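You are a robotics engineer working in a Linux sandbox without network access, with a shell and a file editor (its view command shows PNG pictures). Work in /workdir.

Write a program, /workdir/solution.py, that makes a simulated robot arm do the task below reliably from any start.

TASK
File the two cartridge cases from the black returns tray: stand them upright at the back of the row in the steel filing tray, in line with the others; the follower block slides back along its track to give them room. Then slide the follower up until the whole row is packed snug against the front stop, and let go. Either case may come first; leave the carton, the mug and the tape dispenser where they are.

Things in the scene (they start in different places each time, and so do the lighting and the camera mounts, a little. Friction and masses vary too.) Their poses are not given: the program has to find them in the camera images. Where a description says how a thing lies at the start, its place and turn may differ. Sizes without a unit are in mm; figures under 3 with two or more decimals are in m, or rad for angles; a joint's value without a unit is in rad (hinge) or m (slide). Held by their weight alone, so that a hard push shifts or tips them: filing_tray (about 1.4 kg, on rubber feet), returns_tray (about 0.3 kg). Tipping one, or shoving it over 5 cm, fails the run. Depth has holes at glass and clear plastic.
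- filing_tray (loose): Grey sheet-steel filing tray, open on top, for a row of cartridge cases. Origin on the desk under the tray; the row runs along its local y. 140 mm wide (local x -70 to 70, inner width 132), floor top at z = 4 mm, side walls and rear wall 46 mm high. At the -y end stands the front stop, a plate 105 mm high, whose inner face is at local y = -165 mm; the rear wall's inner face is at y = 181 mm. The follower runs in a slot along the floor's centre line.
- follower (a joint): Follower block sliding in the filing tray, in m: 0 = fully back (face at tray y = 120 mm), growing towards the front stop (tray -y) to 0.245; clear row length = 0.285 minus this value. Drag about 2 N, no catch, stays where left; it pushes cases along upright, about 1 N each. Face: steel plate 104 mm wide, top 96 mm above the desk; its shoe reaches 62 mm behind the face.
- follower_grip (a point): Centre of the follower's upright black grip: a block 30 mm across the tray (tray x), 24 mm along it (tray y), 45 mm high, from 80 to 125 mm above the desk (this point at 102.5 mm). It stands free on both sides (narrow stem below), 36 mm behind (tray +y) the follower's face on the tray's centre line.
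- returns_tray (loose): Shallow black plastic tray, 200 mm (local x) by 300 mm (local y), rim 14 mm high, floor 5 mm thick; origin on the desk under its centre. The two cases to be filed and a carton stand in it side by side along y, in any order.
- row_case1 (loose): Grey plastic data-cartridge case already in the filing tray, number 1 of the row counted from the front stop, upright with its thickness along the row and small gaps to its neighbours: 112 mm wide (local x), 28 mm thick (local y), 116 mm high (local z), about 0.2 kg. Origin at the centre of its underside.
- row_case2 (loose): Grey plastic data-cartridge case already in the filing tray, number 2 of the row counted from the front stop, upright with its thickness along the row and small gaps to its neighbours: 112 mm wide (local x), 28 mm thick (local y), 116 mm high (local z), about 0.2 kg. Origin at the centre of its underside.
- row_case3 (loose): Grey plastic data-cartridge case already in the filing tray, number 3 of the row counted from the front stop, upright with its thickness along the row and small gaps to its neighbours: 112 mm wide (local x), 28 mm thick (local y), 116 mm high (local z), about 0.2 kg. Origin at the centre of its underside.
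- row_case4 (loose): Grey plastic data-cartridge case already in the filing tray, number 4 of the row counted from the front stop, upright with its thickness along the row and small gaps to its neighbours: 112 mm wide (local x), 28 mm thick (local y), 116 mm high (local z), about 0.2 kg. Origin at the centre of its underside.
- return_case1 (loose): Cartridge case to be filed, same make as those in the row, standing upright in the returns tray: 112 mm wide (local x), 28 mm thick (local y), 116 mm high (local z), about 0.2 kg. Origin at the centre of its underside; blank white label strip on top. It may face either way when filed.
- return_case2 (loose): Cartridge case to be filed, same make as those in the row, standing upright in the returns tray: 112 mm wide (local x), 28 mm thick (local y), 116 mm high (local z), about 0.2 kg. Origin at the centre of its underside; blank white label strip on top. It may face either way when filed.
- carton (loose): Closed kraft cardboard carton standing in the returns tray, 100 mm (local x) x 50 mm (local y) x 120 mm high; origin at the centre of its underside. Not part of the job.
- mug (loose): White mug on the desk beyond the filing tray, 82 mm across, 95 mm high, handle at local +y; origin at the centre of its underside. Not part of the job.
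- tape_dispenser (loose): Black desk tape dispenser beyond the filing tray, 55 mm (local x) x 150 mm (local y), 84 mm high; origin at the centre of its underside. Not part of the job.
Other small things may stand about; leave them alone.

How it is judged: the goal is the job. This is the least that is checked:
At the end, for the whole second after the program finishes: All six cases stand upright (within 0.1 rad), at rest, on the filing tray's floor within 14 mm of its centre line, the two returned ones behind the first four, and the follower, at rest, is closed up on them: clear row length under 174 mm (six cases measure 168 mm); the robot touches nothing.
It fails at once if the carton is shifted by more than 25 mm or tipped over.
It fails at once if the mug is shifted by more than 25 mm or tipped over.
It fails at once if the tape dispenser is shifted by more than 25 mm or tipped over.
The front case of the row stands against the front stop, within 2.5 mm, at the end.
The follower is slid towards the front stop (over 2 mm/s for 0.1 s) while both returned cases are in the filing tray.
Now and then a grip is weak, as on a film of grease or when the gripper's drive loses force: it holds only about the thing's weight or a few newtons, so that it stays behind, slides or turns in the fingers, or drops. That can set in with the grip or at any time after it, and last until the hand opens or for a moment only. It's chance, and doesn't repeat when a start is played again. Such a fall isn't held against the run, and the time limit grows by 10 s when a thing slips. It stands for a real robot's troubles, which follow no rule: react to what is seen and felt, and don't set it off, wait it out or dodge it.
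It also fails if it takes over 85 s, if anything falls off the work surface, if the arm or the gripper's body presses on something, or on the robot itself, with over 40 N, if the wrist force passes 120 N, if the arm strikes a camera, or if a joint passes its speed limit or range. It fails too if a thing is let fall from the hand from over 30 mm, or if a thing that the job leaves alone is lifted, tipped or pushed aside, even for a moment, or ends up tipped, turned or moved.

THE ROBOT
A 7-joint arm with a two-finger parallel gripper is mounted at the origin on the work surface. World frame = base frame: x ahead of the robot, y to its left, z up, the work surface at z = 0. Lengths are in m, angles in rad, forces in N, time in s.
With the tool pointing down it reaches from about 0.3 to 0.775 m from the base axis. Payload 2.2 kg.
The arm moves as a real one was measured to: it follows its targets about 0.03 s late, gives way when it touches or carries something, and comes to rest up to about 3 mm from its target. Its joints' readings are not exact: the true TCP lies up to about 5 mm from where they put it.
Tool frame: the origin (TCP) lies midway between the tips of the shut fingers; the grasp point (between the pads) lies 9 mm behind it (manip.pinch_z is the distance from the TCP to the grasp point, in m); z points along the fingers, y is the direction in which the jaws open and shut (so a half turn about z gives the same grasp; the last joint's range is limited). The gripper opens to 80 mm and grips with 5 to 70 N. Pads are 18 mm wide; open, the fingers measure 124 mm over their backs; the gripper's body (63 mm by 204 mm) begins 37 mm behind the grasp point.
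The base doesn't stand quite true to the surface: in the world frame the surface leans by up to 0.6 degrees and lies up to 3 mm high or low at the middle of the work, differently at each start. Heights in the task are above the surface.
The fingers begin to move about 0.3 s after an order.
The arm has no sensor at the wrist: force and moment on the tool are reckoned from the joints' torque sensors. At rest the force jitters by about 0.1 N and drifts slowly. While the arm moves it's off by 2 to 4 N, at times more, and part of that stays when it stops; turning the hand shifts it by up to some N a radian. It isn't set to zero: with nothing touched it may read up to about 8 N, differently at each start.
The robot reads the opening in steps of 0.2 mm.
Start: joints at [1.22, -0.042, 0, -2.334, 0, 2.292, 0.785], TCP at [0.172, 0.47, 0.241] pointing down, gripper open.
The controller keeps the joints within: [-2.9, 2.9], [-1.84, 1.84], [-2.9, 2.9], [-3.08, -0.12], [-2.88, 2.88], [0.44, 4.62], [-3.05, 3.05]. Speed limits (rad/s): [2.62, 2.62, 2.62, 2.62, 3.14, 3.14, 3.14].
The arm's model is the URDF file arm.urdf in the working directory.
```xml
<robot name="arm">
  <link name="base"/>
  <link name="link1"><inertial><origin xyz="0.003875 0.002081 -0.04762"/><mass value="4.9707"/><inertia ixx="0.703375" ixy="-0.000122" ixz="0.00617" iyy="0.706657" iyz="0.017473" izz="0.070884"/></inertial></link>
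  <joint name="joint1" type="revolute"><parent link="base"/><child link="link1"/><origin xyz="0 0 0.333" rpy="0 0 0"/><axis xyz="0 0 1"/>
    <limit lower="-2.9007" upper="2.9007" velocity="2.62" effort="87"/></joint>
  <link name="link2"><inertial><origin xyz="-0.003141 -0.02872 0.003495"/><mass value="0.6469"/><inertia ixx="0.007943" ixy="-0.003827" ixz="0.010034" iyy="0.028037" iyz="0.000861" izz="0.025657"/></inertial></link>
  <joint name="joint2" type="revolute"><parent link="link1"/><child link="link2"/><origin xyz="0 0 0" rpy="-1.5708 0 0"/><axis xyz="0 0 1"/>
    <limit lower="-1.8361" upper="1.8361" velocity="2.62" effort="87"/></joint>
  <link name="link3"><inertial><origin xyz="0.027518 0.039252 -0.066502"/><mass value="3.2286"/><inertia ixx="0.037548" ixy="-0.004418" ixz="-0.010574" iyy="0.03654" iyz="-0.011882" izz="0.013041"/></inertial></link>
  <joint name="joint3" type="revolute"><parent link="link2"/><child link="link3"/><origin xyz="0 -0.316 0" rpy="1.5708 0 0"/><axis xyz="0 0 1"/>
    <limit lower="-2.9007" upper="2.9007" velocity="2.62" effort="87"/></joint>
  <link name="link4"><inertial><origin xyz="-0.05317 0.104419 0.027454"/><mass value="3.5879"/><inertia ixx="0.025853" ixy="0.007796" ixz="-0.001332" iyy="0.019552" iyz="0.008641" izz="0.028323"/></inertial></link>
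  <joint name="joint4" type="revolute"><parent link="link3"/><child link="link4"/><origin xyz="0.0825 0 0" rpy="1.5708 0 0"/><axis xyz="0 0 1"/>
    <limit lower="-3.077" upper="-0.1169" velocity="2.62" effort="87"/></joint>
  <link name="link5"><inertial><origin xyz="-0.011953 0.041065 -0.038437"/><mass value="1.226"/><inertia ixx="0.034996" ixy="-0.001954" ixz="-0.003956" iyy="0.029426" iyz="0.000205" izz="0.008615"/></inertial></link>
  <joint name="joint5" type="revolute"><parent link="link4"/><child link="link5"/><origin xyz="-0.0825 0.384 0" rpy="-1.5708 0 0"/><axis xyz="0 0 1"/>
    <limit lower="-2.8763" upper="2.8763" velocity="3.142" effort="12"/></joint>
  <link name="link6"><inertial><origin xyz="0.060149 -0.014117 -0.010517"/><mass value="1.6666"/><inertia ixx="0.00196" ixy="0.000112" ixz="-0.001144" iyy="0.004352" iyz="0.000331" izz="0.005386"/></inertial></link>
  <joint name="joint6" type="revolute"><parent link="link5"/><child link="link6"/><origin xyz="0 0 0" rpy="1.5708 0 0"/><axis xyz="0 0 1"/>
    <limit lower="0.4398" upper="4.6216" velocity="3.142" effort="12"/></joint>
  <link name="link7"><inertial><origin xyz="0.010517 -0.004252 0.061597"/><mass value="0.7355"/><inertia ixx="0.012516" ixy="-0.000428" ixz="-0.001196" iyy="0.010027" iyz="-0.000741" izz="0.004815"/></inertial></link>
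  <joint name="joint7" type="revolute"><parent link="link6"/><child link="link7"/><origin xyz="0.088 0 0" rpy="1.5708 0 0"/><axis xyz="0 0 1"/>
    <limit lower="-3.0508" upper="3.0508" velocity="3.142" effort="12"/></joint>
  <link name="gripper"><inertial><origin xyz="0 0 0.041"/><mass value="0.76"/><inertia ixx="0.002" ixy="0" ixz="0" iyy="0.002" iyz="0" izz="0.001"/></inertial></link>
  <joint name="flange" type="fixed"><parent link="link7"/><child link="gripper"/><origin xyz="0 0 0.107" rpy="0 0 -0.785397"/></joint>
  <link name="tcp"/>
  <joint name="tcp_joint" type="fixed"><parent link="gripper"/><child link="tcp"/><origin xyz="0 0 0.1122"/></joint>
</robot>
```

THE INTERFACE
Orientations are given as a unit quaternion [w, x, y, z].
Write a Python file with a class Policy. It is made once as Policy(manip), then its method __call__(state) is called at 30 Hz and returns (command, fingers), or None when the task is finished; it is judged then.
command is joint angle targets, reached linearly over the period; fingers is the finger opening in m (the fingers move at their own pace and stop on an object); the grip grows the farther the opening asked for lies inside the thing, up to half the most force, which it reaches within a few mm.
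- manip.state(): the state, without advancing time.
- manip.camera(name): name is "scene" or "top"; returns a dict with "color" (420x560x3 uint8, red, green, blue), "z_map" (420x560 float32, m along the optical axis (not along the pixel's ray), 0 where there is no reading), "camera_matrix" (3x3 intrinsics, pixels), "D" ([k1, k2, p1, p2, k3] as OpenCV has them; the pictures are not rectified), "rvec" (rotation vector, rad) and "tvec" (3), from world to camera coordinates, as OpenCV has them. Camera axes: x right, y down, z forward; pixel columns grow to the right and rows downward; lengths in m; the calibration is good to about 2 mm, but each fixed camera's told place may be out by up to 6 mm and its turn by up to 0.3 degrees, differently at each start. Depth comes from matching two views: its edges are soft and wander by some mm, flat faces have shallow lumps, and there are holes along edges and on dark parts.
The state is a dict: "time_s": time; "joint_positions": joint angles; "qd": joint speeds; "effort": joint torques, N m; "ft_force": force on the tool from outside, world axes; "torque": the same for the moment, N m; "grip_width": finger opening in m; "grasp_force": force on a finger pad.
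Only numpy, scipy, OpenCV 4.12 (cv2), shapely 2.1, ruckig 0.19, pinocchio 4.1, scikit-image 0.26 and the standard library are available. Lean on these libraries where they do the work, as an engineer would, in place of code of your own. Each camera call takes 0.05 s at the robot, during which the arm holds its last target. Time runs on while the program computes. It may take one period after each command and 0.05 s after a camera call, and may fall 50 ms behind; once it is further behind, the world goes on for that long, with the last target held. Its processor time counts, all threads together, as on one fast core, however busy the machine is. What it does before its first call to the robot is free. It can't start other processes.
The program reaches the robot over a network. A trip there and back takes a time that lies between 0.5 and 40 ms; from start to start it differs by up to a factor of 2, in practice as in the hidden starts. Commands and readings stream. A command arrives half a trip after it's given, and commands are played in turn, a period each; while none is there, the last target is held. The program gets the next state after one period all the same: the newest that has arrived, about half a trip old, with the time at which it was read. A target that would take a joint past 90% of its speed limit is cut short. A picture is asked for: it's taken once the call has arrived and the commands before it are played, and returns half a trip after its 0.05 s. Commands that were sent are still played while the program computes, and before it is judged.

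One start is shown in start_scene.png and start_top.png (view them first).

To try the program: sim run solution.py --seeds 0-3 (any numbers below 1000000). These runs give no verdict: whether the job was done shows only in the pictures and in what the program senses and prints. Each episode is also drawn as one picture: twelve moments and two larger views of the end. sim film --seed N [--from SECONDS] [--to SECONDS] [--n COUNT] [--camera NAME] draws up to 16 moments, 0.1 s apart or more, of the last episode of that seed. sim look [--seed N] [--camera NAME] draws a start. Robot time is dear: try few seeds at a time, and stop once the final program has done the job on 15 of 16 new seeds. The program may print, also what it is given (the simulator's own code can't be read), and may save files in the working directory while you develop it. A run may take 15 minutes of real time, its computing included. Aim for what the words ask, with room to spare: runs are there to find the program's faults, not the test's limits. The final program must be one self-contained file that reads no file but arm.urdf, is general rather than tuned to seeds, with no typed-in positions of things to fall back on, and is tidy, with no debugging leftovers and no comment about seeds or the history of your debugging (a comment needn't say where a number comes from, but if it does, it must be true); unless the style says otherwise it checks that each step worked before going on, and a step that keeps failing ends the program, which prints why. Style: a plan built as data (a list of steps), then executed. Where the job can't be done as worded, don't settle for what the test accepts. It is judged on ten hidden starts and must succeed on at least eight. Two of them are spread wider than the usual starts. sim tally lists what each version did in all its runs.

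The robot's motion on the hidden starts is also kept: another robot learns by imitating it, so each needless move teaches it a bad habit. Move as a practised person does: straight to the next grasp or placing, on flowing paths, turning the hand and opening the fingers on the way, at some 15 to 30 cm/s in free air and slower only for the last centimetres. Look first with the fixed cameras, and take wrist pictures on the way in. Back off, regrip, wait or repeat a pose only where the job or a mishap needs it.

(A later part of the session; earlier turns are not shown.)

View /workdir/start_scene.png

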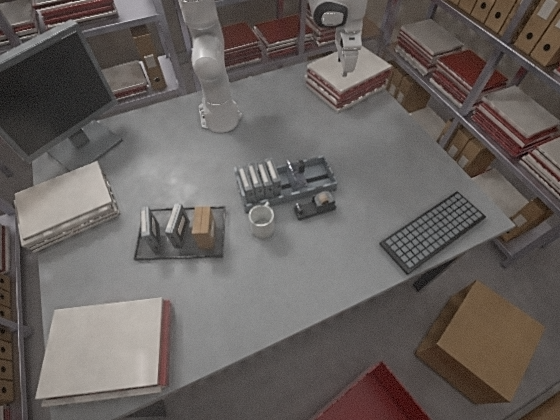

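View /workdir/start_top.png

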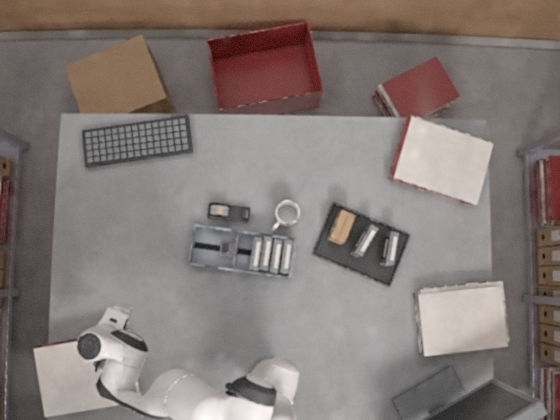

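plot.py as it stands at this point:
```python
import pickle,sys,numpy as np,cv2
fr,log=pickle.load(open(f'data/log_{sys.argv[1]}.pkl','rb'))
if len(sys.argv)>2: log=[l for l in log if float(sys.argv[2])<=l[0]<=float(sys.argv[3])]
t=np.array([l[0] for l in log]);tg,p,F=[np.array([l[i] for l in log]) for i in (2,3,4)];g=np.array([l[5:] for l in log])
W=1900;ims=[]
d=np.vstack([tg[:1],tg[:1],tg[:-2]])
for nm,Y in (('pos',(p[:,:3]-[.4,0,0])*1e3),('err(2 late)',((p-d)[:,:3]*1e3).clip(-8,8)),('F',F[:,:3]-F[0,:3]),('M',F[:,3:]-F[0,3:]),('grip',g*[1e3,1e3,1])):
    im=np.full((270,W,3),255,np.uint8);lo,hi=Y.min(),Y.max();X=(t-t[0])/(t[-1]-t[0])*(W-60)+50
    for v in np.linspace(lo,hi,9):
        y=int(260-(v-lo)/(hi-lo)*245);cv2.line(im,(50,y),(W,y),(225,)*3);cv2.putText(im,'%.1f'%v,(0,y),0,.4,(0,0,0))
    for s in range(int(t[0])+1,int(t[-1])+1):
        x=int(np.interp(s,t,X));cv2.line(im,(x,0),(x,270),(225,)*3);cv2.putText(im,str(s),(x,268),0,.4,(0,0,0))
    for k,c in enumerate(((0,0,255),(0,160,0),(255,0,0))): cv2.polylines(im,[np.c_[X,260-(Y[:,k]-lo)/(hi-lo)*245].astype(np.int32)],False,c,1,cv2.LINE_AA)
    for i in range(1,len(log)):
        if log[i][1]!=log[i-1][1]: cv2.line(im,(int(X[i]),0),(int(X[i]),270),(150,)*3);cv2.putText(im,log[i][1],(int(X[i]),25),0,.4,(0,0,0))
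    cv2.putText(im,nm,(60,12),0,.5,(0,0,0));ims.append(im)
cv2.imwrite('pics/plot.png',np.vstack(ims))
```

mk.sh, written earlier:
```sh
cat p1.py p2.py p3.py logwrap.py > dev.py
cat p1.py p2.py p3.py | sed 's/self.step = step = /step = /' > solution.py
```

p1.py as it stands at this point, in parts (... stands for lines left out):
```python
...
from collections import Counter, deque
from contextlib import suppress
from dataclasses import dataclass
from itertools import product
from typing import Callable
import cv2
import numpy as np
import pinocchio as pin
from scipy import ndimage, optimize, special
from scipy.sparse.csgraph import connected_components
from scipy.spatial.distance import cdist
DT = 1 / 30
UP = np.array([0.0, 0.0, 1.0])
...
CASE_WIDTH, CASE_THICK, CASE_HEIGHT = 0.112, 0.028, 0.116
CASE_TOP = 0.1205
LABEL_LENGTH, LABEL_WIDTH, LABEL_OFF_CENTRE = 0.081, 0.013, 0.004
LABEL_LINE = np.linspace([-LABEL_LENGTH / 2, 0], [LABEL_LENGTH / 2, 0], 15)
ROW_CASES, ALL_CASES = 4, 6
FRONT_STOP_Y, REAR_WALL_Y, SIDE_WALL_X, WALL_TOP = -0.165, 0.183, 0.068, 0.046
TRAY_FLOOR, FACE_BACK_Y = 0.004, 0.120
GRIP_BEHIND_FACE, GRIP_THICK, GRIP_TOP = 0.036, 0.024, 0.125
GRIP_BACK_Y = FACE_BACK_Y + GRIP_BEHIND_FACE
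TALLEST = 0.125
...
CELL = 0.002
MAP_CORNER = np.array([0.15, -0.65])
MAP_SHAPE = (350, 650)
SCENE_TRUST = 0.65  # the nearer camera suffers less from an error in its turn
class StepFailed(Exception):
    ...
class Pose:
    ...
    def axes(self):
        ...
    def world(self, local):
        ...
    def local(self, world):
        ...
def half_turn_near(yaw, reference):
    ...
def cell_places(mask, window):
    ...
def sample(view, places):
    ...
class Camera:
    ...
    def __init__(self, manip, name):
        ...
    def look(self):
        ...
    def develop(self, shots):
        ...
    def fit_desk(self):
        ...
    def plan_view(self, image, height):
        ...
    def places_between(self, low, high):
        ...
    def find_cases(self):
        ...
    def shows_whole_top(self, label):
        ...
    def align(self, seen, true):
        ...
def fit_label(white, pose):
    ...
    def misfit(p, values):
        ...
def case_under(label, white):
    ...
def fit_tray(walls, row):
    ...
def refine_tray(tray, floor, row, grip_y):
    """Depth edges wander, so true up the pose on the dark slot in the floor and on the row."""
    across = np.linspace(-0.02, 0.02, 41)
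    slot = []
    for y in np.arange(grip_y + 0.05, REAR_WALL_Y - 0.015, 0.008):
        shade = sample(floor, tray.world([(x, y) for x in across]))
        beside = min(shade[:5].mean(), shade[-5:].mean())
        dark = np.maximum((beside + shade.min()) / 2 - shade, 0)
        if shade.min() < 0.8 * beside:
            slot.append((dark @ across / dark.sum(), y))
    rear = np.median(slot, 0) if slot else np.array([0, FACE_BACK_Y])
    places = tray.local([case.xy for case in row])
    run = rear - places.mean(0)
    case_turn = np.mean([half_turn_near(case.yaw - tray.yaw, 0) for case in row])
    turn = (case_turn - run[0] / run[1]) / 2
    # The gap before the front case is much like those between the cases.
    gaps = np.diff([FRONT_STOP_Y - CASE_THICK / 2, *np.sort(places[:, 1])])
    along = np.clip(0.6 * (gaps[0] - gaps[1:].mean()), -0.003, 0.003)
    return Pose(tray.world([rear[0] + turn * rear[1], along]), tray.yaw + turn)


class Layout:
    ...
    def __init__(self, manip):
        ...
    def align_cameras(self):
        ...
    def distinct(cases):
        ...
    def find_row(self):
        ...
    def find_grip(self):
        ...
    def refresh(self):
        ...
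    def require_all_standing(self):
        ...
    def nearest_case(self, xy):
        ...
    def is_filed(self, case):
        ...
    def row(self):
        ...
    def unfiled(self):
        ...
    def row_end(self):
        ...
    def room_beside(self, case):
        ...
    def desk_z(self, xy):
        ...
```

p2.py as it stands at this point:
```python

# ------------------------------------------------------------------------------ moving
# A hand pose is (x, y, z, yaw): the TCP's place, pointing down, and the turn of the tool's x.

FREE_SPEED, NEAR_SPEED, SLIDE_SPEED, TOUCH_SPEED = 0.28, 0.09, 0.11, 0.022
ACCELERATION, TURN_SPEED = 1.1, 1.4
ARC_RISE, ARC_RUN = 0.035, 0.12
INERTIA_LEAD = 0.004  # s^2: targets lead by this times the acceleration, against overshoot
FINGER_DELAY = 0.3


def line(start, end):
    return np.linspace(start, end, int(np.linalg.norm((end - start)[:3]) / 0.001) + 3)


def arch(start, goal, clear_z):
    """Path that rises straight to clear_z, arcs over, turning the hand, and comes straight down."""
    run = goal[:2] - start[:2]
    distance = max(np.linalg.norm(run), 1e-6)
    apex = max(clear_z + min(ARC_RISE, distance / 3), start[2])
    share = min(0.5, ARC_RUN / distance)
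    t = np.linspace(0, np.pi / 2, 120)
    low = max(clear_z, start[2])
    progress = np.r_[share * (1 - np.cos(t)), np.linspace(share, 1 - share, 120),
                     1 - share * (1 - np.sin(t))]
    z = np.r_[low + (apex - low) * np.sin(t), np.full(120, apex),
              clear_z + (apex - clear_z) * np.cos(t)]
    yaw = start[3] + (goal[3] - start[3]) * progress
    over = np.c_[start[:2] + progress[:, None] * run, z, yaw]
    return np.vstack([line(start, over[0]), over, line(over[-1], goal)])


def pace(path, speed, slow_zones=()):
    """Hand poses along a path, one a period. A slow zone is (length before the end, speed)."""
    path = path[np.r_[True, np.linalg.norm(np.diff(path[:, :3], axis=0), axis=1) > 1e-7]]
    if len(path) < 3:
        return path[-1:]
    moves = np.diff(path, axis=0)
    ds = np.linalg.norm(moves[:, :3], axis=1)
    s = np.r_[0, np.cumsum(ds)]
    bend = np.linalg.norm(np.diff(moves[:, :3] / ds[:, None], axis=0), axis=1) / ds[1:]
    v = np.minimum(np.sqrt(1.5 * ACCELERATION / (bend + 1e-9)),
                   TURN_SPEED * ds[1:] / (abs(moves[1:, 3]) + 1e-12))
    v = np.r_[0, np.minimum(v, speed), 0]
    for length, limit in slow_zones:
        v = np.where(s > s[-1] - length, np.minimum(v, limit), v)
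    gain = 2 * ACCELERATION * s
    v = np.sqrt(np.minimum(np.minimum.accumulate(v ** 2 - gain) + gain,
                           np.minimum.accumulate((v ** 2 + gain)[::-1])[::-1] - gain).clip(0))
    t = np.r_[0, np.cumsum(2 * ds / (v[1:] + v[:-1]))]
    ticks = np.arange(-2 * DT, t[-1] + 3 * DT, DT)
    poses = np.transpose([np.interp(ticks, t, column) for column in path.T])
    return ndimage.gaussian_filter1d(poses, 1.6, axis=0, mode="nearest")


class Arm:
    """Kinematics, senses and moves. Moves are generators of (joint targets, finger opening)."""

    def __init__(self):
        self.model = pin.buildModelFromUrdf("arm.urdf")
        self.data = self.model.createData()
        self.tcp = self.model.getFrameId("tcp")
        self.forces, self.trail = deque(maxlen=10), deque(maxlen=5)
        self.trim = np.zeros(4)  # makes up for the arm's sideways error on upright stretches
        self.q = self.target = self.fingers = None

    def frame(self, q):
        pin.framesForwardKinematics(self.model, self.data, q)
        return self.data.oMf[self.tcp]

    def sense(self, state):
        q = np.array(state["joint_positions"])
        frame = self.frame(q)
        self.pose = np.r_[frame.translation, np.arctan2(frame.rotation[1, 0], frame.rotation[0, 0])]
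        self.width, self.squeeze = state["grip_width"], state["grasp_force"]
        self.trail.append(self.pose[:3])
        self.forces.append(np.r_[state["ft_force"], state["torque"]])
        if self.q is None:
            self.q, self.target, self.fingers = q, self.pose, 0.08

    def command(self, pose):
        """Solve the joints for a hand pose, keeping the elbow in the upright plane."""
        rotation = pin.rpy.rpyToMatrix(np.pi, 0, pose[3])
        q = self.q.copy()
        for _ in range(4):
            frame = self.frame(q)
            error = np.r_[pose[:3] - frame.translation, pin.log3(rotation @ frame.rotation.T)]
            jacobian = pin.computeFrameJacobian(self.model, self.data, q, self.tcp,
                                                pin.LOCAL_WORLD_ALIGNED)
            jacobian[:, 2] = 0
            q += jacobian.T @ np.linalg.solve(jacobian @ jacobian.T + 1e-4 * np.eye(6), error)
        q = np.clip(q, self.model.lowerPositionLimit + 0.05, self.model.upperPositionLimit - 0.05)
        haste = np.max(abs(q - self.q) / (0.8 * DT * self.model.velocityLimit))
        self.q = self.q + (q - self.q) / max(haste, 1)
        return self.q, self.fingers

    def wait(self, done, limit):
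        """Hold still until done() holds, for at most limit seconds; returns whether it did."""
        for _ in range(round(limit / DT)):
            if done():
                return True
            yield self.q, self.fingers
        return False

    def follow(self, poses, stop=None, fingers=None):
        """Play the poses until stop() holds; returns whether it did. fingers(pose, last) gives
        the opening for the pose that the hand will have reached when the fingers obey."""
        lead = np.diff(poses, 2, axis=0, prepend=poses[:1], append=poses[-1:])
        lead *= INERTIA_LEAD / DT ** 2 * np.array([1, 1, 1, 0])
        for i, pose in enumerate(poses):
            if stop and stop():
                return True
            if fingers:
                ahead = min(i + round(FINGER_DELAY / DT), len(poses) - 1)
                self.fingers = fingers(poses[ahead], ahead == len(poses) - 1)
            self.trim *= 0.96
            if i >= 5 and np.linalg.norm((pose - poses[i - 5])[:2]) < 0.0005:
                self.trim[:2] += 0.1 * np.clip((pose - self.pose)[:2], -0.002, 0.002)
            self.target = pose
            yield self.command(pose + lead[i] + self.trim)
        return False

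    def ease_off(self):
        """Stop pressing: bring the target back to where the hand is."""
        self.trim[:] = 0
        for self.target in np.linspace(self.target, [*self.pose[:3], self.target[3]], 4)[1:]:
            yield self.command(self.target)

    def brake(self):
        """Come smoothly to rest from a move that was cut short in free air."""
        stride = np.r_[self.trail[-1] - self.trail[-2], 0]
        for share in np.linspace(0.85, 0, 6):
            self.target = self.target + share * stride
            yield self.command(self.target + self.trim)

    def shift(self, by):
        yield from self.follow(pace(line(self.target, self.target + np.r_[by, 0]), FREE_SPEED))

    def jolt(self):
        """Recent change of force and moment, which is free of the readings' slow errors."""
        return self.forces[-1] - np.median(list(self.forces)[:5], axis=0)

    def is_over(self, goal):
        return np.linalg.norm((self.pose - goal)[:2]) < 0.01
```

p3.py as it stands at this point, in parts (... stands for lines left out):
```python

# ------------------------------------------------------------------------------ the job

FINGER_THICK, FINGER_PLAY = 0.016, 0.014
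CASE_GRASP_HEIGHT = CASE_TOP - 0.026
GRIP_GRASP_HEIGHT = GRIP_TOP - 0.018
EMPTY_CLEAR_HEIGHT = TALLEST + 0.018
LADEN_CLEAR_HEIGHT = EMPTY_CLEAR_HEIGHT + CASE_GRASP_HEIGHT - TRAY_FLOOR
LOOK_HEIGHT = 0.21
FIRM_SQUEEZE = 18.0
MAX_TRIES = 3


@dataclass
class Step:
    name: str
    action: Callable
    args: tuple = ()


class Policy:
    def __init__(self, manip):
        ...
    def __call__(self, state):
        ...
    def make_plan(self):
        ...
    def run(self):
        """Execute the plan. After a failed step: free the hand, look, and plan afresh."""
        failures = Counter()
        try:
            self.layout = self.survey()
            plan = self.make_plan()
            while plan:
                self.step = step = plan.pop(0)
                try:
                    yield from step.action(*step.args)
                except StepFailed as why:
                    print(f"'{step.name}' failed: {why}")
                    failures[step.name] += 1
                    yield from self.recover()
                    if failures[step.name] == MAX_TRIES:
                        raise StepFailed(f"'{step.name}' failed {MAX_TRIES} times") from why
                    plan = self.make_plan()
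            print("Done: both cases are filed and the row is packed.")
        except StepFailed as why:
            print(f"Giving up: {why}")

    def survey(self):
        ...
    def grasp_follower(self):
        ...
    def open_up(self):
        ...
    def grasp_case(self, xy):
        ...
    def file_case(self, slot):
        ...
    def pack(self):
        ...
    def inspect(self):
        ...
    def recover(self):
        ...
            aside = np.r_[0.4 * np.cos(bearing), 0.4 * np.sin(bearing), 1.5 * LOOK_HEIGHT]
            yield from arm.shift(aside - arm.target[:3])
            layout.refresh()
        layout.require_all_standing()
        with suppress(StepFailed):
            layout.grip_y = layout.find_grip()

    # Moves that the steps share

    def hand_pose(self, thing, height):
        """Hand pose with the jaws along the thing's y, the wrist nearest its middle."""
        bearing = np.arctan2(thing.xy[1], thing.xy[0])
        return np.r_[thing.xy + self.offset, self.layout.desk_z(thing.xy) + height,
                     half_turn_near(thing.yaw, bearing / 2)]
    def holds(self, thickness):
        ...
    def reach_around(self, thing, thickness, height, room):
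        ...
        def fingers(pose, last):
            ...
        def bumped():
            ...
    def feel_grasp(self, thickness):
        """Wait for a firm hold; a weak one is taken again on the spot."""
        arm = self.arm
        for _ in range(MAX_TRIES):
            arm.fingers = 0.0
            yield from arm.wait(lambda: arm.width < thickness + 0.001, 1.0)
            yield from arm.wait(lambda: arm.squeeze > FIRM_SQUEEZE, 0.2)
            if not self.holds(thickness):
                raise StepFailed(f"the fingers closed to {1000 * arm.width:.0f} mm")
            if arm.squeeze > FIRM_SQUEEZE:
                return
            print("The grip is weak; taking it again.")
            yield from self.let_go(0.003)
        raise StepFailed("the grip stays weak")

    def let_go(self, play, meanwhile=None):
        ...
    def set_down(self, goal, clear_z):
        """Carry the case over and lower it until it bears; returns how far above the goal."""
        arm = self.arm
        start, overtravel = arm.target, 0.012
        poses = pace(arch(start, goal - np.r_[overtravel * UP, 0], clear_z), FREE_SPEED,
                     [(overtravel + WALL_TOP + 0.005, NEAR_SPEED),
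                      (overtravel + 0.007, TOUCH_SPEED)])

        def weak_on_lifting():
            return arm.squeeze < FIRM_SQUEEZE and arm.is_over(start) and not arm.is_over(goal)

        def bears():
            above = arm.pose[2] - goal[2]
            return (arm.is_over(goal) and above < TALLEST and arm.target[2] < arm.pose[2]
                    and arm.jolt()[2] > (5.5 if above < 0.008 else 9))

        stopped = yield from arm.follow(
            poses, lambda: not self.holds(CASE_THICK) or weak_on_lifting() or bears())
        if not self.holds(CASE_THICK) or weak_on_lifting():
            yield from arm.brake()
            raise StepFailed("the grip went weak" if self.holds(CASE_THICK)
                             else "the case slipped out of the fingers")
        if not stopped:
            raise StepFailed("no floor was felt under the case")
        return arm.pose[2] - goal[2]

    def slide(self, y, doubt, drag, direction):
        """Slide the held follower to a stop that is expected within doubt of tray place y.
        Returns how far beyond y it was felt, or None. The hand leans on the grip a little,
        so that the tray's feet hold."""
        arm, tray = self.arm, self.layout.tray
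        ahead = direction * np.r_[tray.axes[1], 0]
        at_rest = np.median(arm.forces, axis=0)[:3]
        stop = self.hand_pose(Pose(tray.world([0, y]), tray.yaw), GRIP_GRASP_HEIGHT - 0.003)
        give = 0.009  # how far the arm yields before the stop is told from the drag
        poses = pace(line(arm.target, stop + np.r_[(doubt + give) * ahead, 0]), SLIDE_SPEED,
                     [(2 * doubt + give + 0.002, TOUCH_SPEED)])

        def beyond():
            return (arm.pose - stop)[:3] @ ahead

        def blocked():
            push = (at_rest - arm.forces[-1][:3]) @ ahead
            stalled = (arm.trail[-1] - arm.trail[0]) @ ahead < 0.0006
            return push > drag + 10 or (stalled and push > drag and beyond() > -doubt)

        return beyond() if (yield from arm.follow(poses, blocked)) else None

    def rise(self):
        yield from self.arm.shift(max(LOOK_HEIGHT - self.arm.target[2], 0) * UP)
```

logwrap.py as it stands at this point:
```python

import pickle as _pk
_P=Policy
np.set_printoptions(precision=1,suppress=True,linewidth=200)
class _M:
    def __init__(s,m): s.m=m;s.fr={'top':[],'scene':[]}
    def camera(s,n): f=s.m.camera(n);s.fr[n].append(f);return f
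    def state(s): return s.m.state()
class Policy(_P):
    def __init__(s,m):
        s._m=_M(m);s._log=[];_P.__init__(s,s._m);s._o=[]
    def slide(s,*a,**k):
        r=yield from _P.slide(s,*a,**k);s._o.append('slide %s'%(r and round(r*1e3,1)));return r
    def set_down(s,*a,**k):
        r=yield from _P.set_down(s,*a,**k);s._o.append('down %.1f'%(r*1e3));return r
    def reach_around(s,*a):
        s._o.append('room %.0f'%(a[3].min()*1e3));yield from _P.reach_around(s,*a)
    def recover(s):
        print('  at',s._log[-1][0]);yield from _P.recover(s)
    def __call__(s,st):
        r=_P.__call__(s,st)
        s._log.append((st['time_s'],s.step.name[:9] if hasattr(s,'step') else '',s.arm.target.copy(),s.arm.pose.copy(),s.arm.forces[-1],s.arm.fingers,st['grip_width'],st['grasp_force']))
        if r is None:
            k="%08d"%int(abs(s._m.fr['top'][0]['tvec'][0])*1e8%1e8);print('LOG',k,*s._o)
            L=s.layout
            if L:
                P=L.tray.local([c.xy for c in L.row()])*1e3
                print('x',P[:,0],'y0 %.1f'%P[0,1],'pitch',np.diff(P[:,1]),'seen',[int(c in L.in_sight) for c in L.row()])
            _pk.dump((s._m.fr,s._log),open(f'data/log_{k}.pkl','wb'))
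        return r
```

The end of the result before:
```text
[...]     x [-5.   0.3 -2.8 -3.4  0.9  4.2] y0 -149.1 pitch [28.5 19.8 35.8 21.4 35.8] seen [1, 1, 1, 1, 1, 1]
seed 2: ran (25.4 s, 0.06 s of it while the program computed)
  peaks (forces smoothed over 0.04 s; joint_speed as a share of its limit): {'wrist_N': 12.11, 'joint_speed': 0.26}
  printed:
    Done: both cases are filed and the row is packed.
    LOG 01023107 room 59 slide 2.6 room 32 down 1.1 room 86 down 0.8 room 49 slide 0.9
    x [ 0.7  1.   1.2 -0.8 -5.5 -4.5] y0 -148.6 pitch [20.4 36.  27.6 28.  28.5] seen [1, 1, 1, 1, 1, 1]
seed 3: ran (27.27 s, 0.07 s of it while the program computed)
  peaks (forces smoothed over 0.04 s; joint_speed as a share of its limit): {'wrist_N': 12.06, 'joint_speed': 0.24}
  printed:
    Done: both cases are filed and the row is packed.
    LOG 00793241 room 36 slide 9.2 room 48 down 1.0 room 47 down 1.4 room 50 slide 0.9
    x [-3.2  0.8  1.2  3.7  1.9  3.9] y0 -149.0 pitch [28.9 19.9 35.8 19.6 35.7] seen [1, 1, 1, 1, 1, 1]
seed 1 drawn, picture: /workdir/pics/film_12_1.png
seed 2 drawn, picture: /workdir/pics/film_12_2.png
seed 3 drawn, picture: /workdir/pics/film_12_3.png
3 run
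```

```bash
cd /workdir; python3 plot.py 00793241; cp pics/plot.png pics/plot2.png; python3 plot.py 02795127 0 20
```

View /workdir/pics/plot.png

View /workdir/pics/plot2.png

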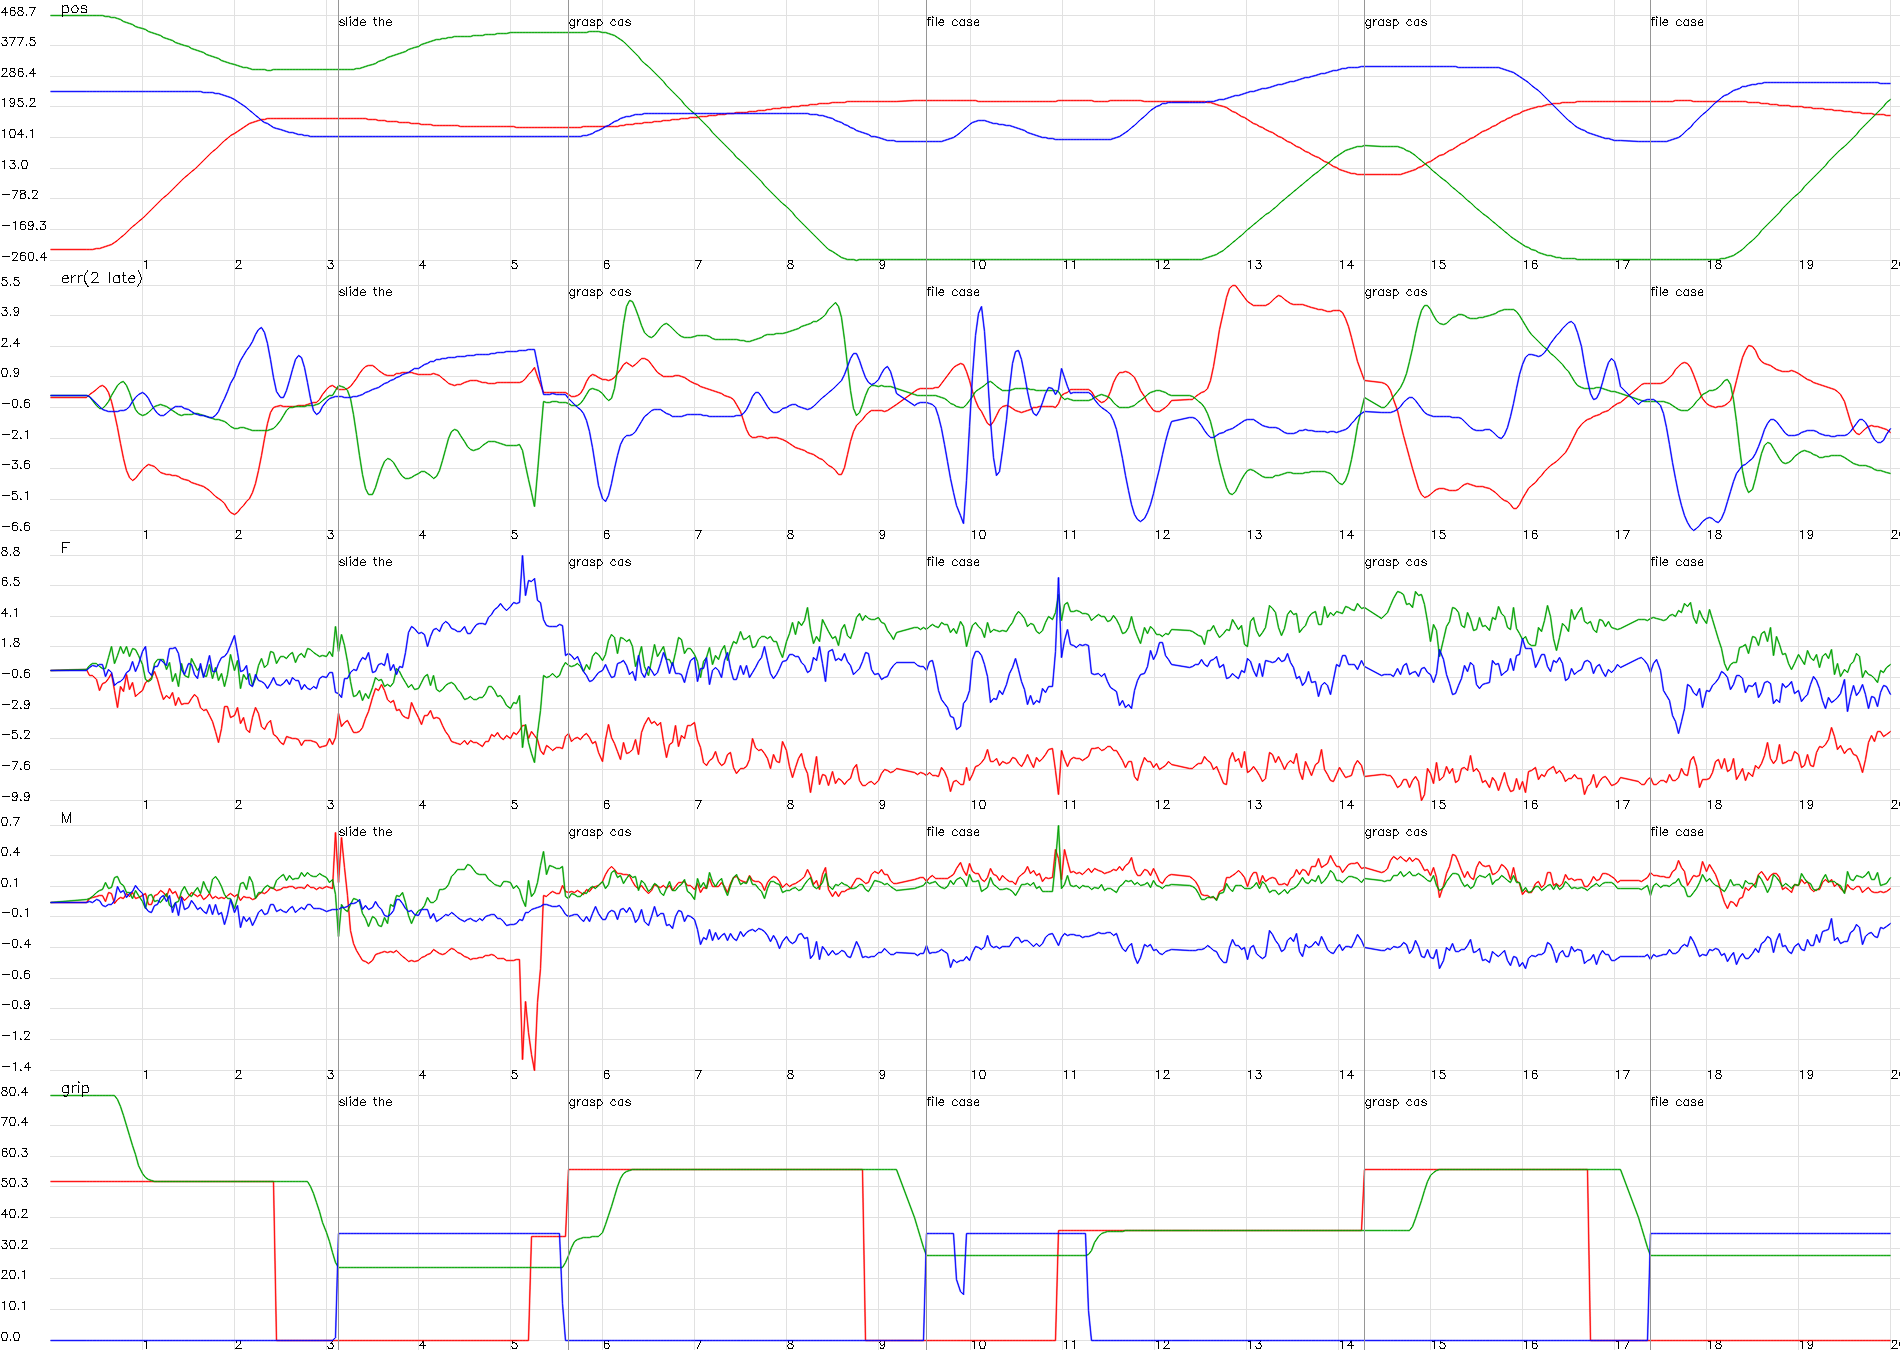

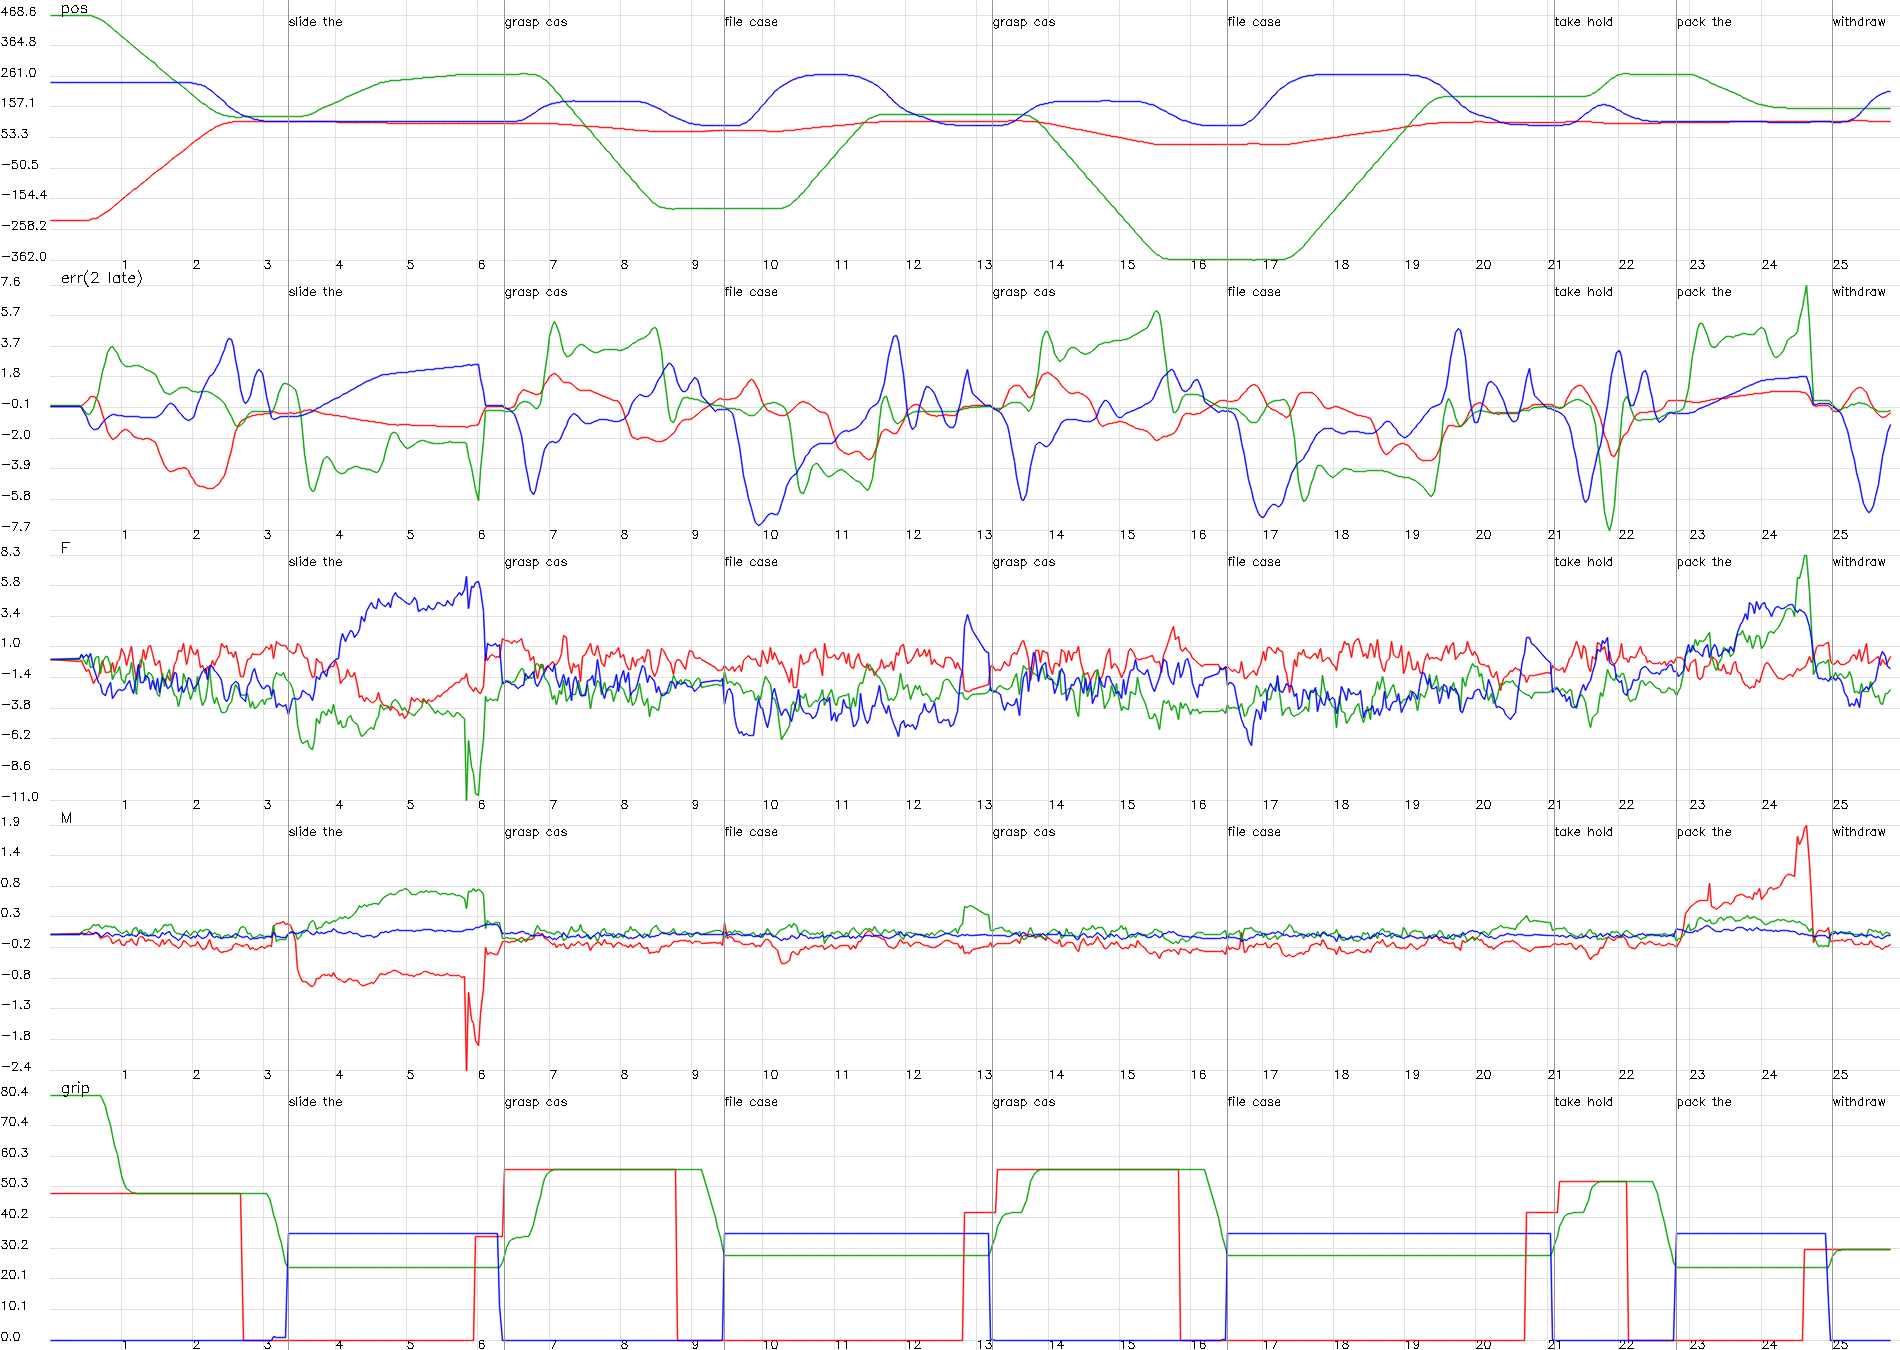

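```bash
cd /workdir; cat > ed.py <<'E'
class F:
    def __init__(s,n): s.n=n;s.s=open(n).read()
    def rep(s,a,b):
        assert s.s.count(a)==1,(s.s.count(a),a)
        s.s=s.s.replace(a,b);open(s.n,'w').write(s.s)
    def span(s,a,b,new):
        i=s.s.index(a);j=s.s.index(b,i);s.s=s.s[:i]+new+s.s[j:];open(s.n,'w').write(s.s)
E
python3 - <<'E'
from ed import F
f=F('p1.py')
f.span("    # The gap before the front","    return Pose(tray.world([rear",'''    front_gap = places[:, 1].min() - CASE_THICK / 2 - FRONT_STOP_Y  # known to be small
    along = 0.7 * np.clip(front_gap - np.clip(front_gap, 0.002, 0.004), -0.005, 0.005)
''')
f=F('p2.py')
f.rep('''    def is_over(''','''    def stalled(self, direction):
        return (self.trail[-1] - self.trail[0]) @ direction < 0.0006

    def is_over(''')
f.rep('''        self.width, self.squeeze = state["grip_width"], state["grasp_force"]
''','''        self.width, self.firm = state["grip_width"], state["grasp_force"] > FIRM_SQUEEZE
        self.weak_for = 0.0 if self.firm else self.weak_for + DT
''')
f.rep("        self.q = self.target = self.fingers = None\n","        self.weak_for = 0.0      # time since the grip was last firm\n        self.q = self.target = self.fingers = None\n")
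f.rep("FINGER_DELAY = 0.3\n","FINGER_DELAY, FIRM_SQUEEZE = 0.33, 18.0\n")
f=F('p3.py')
f.rep("FIRM_SQUEEZE = 18.0\n","")
f.rep("0.016, 0.014","0.016, 0.016")
f.rep("lambda: arm.squeeze > FIRM_SQUEEZE","lambda: arm.firm")
f.rep("if arm.squeeze > FIRM_SQUEEZE","if arm.firm")
f.rep("return arm.squeeze < FIRM_SQUEEZE and","return arm.weak_for > 0.12 and")
f.rep('''        if not self.holds(CASE_THICK) or weak_on_lifting():
            yield from arm.brake()
            raise StepFailed("the grip went weak" if self.holds(CASE_THICK)
                             else "the case slipped out of the fingers")
''','''        if not self.holds(CASE_THICK):
            yield from arm.brake()
            raise StepFailed("the case slipped out of the fingers")
        if weak_on_lifting():
            yield from arm.brake()
            raise WeakGrip("the grip went weak")
''')
f.rep('''@dataclass
class Step:''','''class WeakGrip(StepFailed):
    """The case is still in the hand and above its old place, but not held firmly."""


@dataclass
class Step:''')
f.span("                    yield from self.recover()","            print(\"Done",'''                    exhausted = failures[step.name] == MAX_TRIES
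                    if isinstance(why, WeakGrip) and not exhausted:
                        plan = [Step("renew the grip", self.regrip), step] + plan
                        continue
                    yield from self.recover()
                    if exhausted:
                        raise StepFailed(f"'{step.name}' failed {MAX_TRIES} times") from why
                    plan = self.make_plan()
''')
f.span("    def pack(","    # Moves that",'''    def regrip(self):
        """Stand the case back where it was and take it again, as far down as before."""
        short = yield from self.put_back()
        yield from self.let_go(0.005)
        yield from self.arm.shift(-max(short, 0) * UP)
        yield from self.feel_grasp(CASE_THICK)

    def pack(self):
        tray, row = self.layout.tray, self.layout.row()
        stop_y = min(FRONT_STOP_Y, tray.local(row[0].xy)[1] - CASE_THICK / 2)
        doubt = 0.003 + (FRONT_STOP_Y - stop_y)  # more, if the tray seems to have moved
        packed_y = stop_y + ALL_CASES * CASE_THICK + GRIP_BEHIND_FACE
        beyond = yield from self.slide(packed_y, doubt, drag=6.0, direction=-1)
        for n, case in enumerate(row):
            case.xy = tray.world([tray.local(case.xy)[0], stop_y + (n + 0.5) * CASE_THICK])
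        if beyond is None:
            raise StepFailed("the row was not felt to close up")
        if beyond < -doubt:
            raise StepFailed(f"the follower jammed {-1000 * beyond:.0f} mm short")
        yield from self.let_go(0.003)

    def inspect(self):
        yield from self.rise()
        self.layout.refresh()
        if len(self.layout.row()) != ALL_CASES:
            raise StepFailed(f"{len(self.layout.row())} cases stand in the row, not {ALL_CASES}")

    def recover(self):
        """Put down what is held, let go, and give way until the cameras see the loose cases."""
        arm, layout = self.arm, self.layout
        if self.taken_from and self.holds(CASE_THICK):
            with suppress(StepFailed):
                yield from self.put_back()
        self.taken_from = None
        if arm.fingers == 0 and (self.holds(CASE_THICK) or self.holds(GRIP_THICK)):
            yield from self.let_go(0.004)
        yield from self.rise()
        layout.refresh()
        radius = max(np.hypot(*arm.target[:2]) - 0.12, 0.35)
        bearing = np.arctan2(arm.target[1], arm.target[0])
        for angle in (bearing, bearing + 0.7):
            if len(layout.cases) == ALL_CASES and set(layout.unfiled()) <= set(layout.in_sight):
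                break
            aside = np.r_[radius * np.cos(angle), radius * np.sin(angle), LADEN_CLEAR_HEIGHT]
            yield from arm.shift(aside - arm.target[:3])
            layout.refresh()
        layout.require_all_standing()
        with suppress(StepFailed):
            layout.grip_y = layout.find_grip()

''')
f.rep('''    def slide(''','''    def put_back(self):
        goal = self.hand_pose(self.taken_from, CASE_GRASP_HEIGHT)
        clear_z = self.arm.target[2] if self.arm.is_over(goal) else LADEN_CLEAR_HEIGHT
        return (yield from self.set_down(goal, clear_z))

    def slide(''')
f.span("            above = arm.pose[2] - goal[2]","        stopped = yield",'''            above, lag = arm.pose[2] - goal[2], arm.pose[2] - arm.target[2]
            if not arm.is_over(goal) or above > TALLEST or lag < 0:
                return False
            felt = arm.jolt()[2] > (5.5 if above < 0.008 else 8)
            return felt or (arm.stalled(-UP) and lag > 0.003 and above < 0.025)

''')
f.rep('''            stalled = (arm.trail[-1] - arm.trail[0]) @ ahead < 0.0006
''','')
f.rep("(stalled and push","(arm.stalled(ahead) and push")
f.rep('''        return beyond() if (yield from arm.follow(poses, blocked)) else None
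''','''        felt = yield from arm.follow(poses, blocked)
        self.layout.grip_y = y + direction * beyond()
        return beyond() if felt else None
''')
E
sed -i "s/            L=s.layout/            L=s.layout;print('weak',[(round(l[0],1),round(l[7])) for l in s._log if l[1][:4] in('file','slid','pack') and l[5]==0 and l[7]<30][::2][:14])/" logwrap.py
sh mk.sh; sim run dev.py --seeds 4-11 | grep -v drawn
```

```text
seed 4: ran (26.62 s, 0.06 s of it while the program computed)
  peaks (forces smoothed over 0.04 s; joint_speed as a share of its limit): {'wrist_N': 12.46, 'joint_speed': 0.25}
  printed:
    Done: both cases are filed and the row is packed.
    LOG 00981873 room 81 slide 9.1 room 54 down 0.8 room 48 down 0.7 room 49 slide 0.9
    weak []
    x [-2.   0.7  2.2  1.2 -7.3 -5.3] y0 -155.6 pitch [35.6 20.  28.8 28.1 27.8] seen [1, 1, 1, 1, 1, 1]
seed 5: ran (27.03 s, 0.07 s of it while the program computed)
  peaks (forces smoothed over 0.04 s; joint_speed as a share of its limit): {'wrist_N': 12.6, 'joint_speed': 0.27}
  printed:
    Done: both cases are filed and the row is packed.
    LOG 01009322 room 61 slide 6.5 room 57 down 0.4 room 46 down 0.6 room 50 slide 0.5
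    weak []
    x [ 3.8  3.1 -2.4 -5.1 -3.1 -2.2] y0 -150.2 pitch [28.4 27.9 27.9 27.2 29.1] seen [1, 1, 1, 1, 1, 1]
seed 6: ran (24.74 s, 0.06 s of it while the program computed)
  peaks (forces smoothed over 0.04 s; joint_speed as a share of its limit): {'wrist_N': 11.86, 'joint_speed': 0.3}
  printed:
    Done: both cases are filed and the row is packed.
    LOG 01513875 room 91 slide 6.3 room 62 down -0.2 room 50 down -0.4 room 50 slide 0.6
    weak []
    x [-2.1  4.4 -1.7 -1.8 -1.5  0. ] y0 -148.7 pitch [20.1 27.9 26.7 35.1 28. ] seen [1, 1, 1, 1, 0, 0]
seed 7: ran (26.92 s, 0.06 s of it while the program computed)
  peaks (forces smoothed over 0.04 s; joint_speed as a share of its limit): {'wrist_N': 12.37, 'joint_speed': 0.22}
  printed:
    Done: both cases are filed and the row is packed.
    LOG 00393266 room 86 slide 4.0 room 48 down 0.4 room 44 down 0.5 room 50 slide 0.7
    weak [(9.2, 23)]
    x [ 0.8  0.7  3.3 -1.4  3.6  3.2] y0 -150.1 pitch [20.3 27.9 35.9 20.7 36. ] seen [1, 1, 1, 1, 1, 1]
seed 8: ran (25.88 s)
  peaks (forces smoothed over 0.04 s; joint_speed as a share of its limit): {'wrist_N': 12.65, 'joint_speed': 0.27}
  printed:
    Done: both cases are filed and the row is packed.
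    LOG 02395480 room 77 slide 8.2 room 51 down -2.8 room 45 down -1.0 room 50 slide 0.8
    weak [(8.8, 29), (8.9, 28), (9.0, 28), (9.0, 28), (9.1, 28), (9.2, 28), (9.2, 28), (9.3, 28), (9.4, 28), (9.4, 28), (9.5, 28), (9.6, 28), (9.6, 28), (9.7, 28)]
    x [ 0.5 -0.5  2.  -1.6 -3.  -1.9] y0 -157.5 pitch [35.9 27.8 27.5 20.  35.9] seen [1, 1, 1, 1, 1, 1]
seed 9: ran (27.86 s, 0.06 s of it while the program computed)
  peaks (forces smoothed over 0.04 s; joint_speed as a share of its limit): {'wrist_N': 12.11, 'joint_speed': 0.25}
  printed:
    Done: both cases are filed and the row is packed.
    LOG 02070919 room 72 slide 2.2 room 57 down -1.0 room 50 down -0.5 room 49 slide 0.8
    weak [(9.5, 26)]
    x [-1.1  1.5  0.1 -1.6  0.4 -2.1] y0 -149.6 pitch [28.4 27.9 27.8 29.1 28. ] seen [1, 1, 1, 1, 1, 1]
seed 10: ran (41.22 s, 0.05 s of it while the program computed)
  peaks (forces smoothed over 0.04 s; joint_speed as a share of its limit): {'wrist_N': 12.78, 'joint_speed': 0.34}
  printed:
    Looking again: 5 cases are found upright, not 6
    The case came down on a wall of the tray; moving it over.
    The case came down on a wall of the tray; moving it over.
    The case came down on a wall of the tray; moving it over.
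    'file case 5' failed: the case does not go down to the tray's floor
      at 14.1083
    Done: both cases are filed and the row is packed.
    LOG 01768738 room 59 slide 0.7 room 52 down 37.1 down 35.5 down 32.1 down 5.1 room 55 down 1.3 room 52 down 2.3 room 49 slide 0.9
    weak [(4.3, 24), (33.0, 28)]
    x [ 1.8  0.4  0.5  2.1 -6.2  0. ] y0 -151.1 pitch [28.8 28.1 27.7 35.9 19.5] seen [1, 1, 1, 1, 1, 0]
seed 11: ran (27.12 s, 0.07 s of it while the program computed)
  peaks (forces smoothed over 0.04 s; joint_speed as a share of its limit): {'wrist_N': 12.66, 'joint_speed': 0.27}
  printed:
    Done: both cases are filed and the row is packed.
    LOG 02292354 room 79 slide 15.4 room 54 down -0.8 room 86 down -0.9 room 49 slide 0.7
    weak [(16.7, 18)]
    x [ 0.1 -3.  -1.3 -4.8 -8.1 -5.7] y0 -153.3 pitch [35.7 28.2 22.3 27.9 27.9] seen [1, 1, 1, 1, 1, 1]
8 run
```

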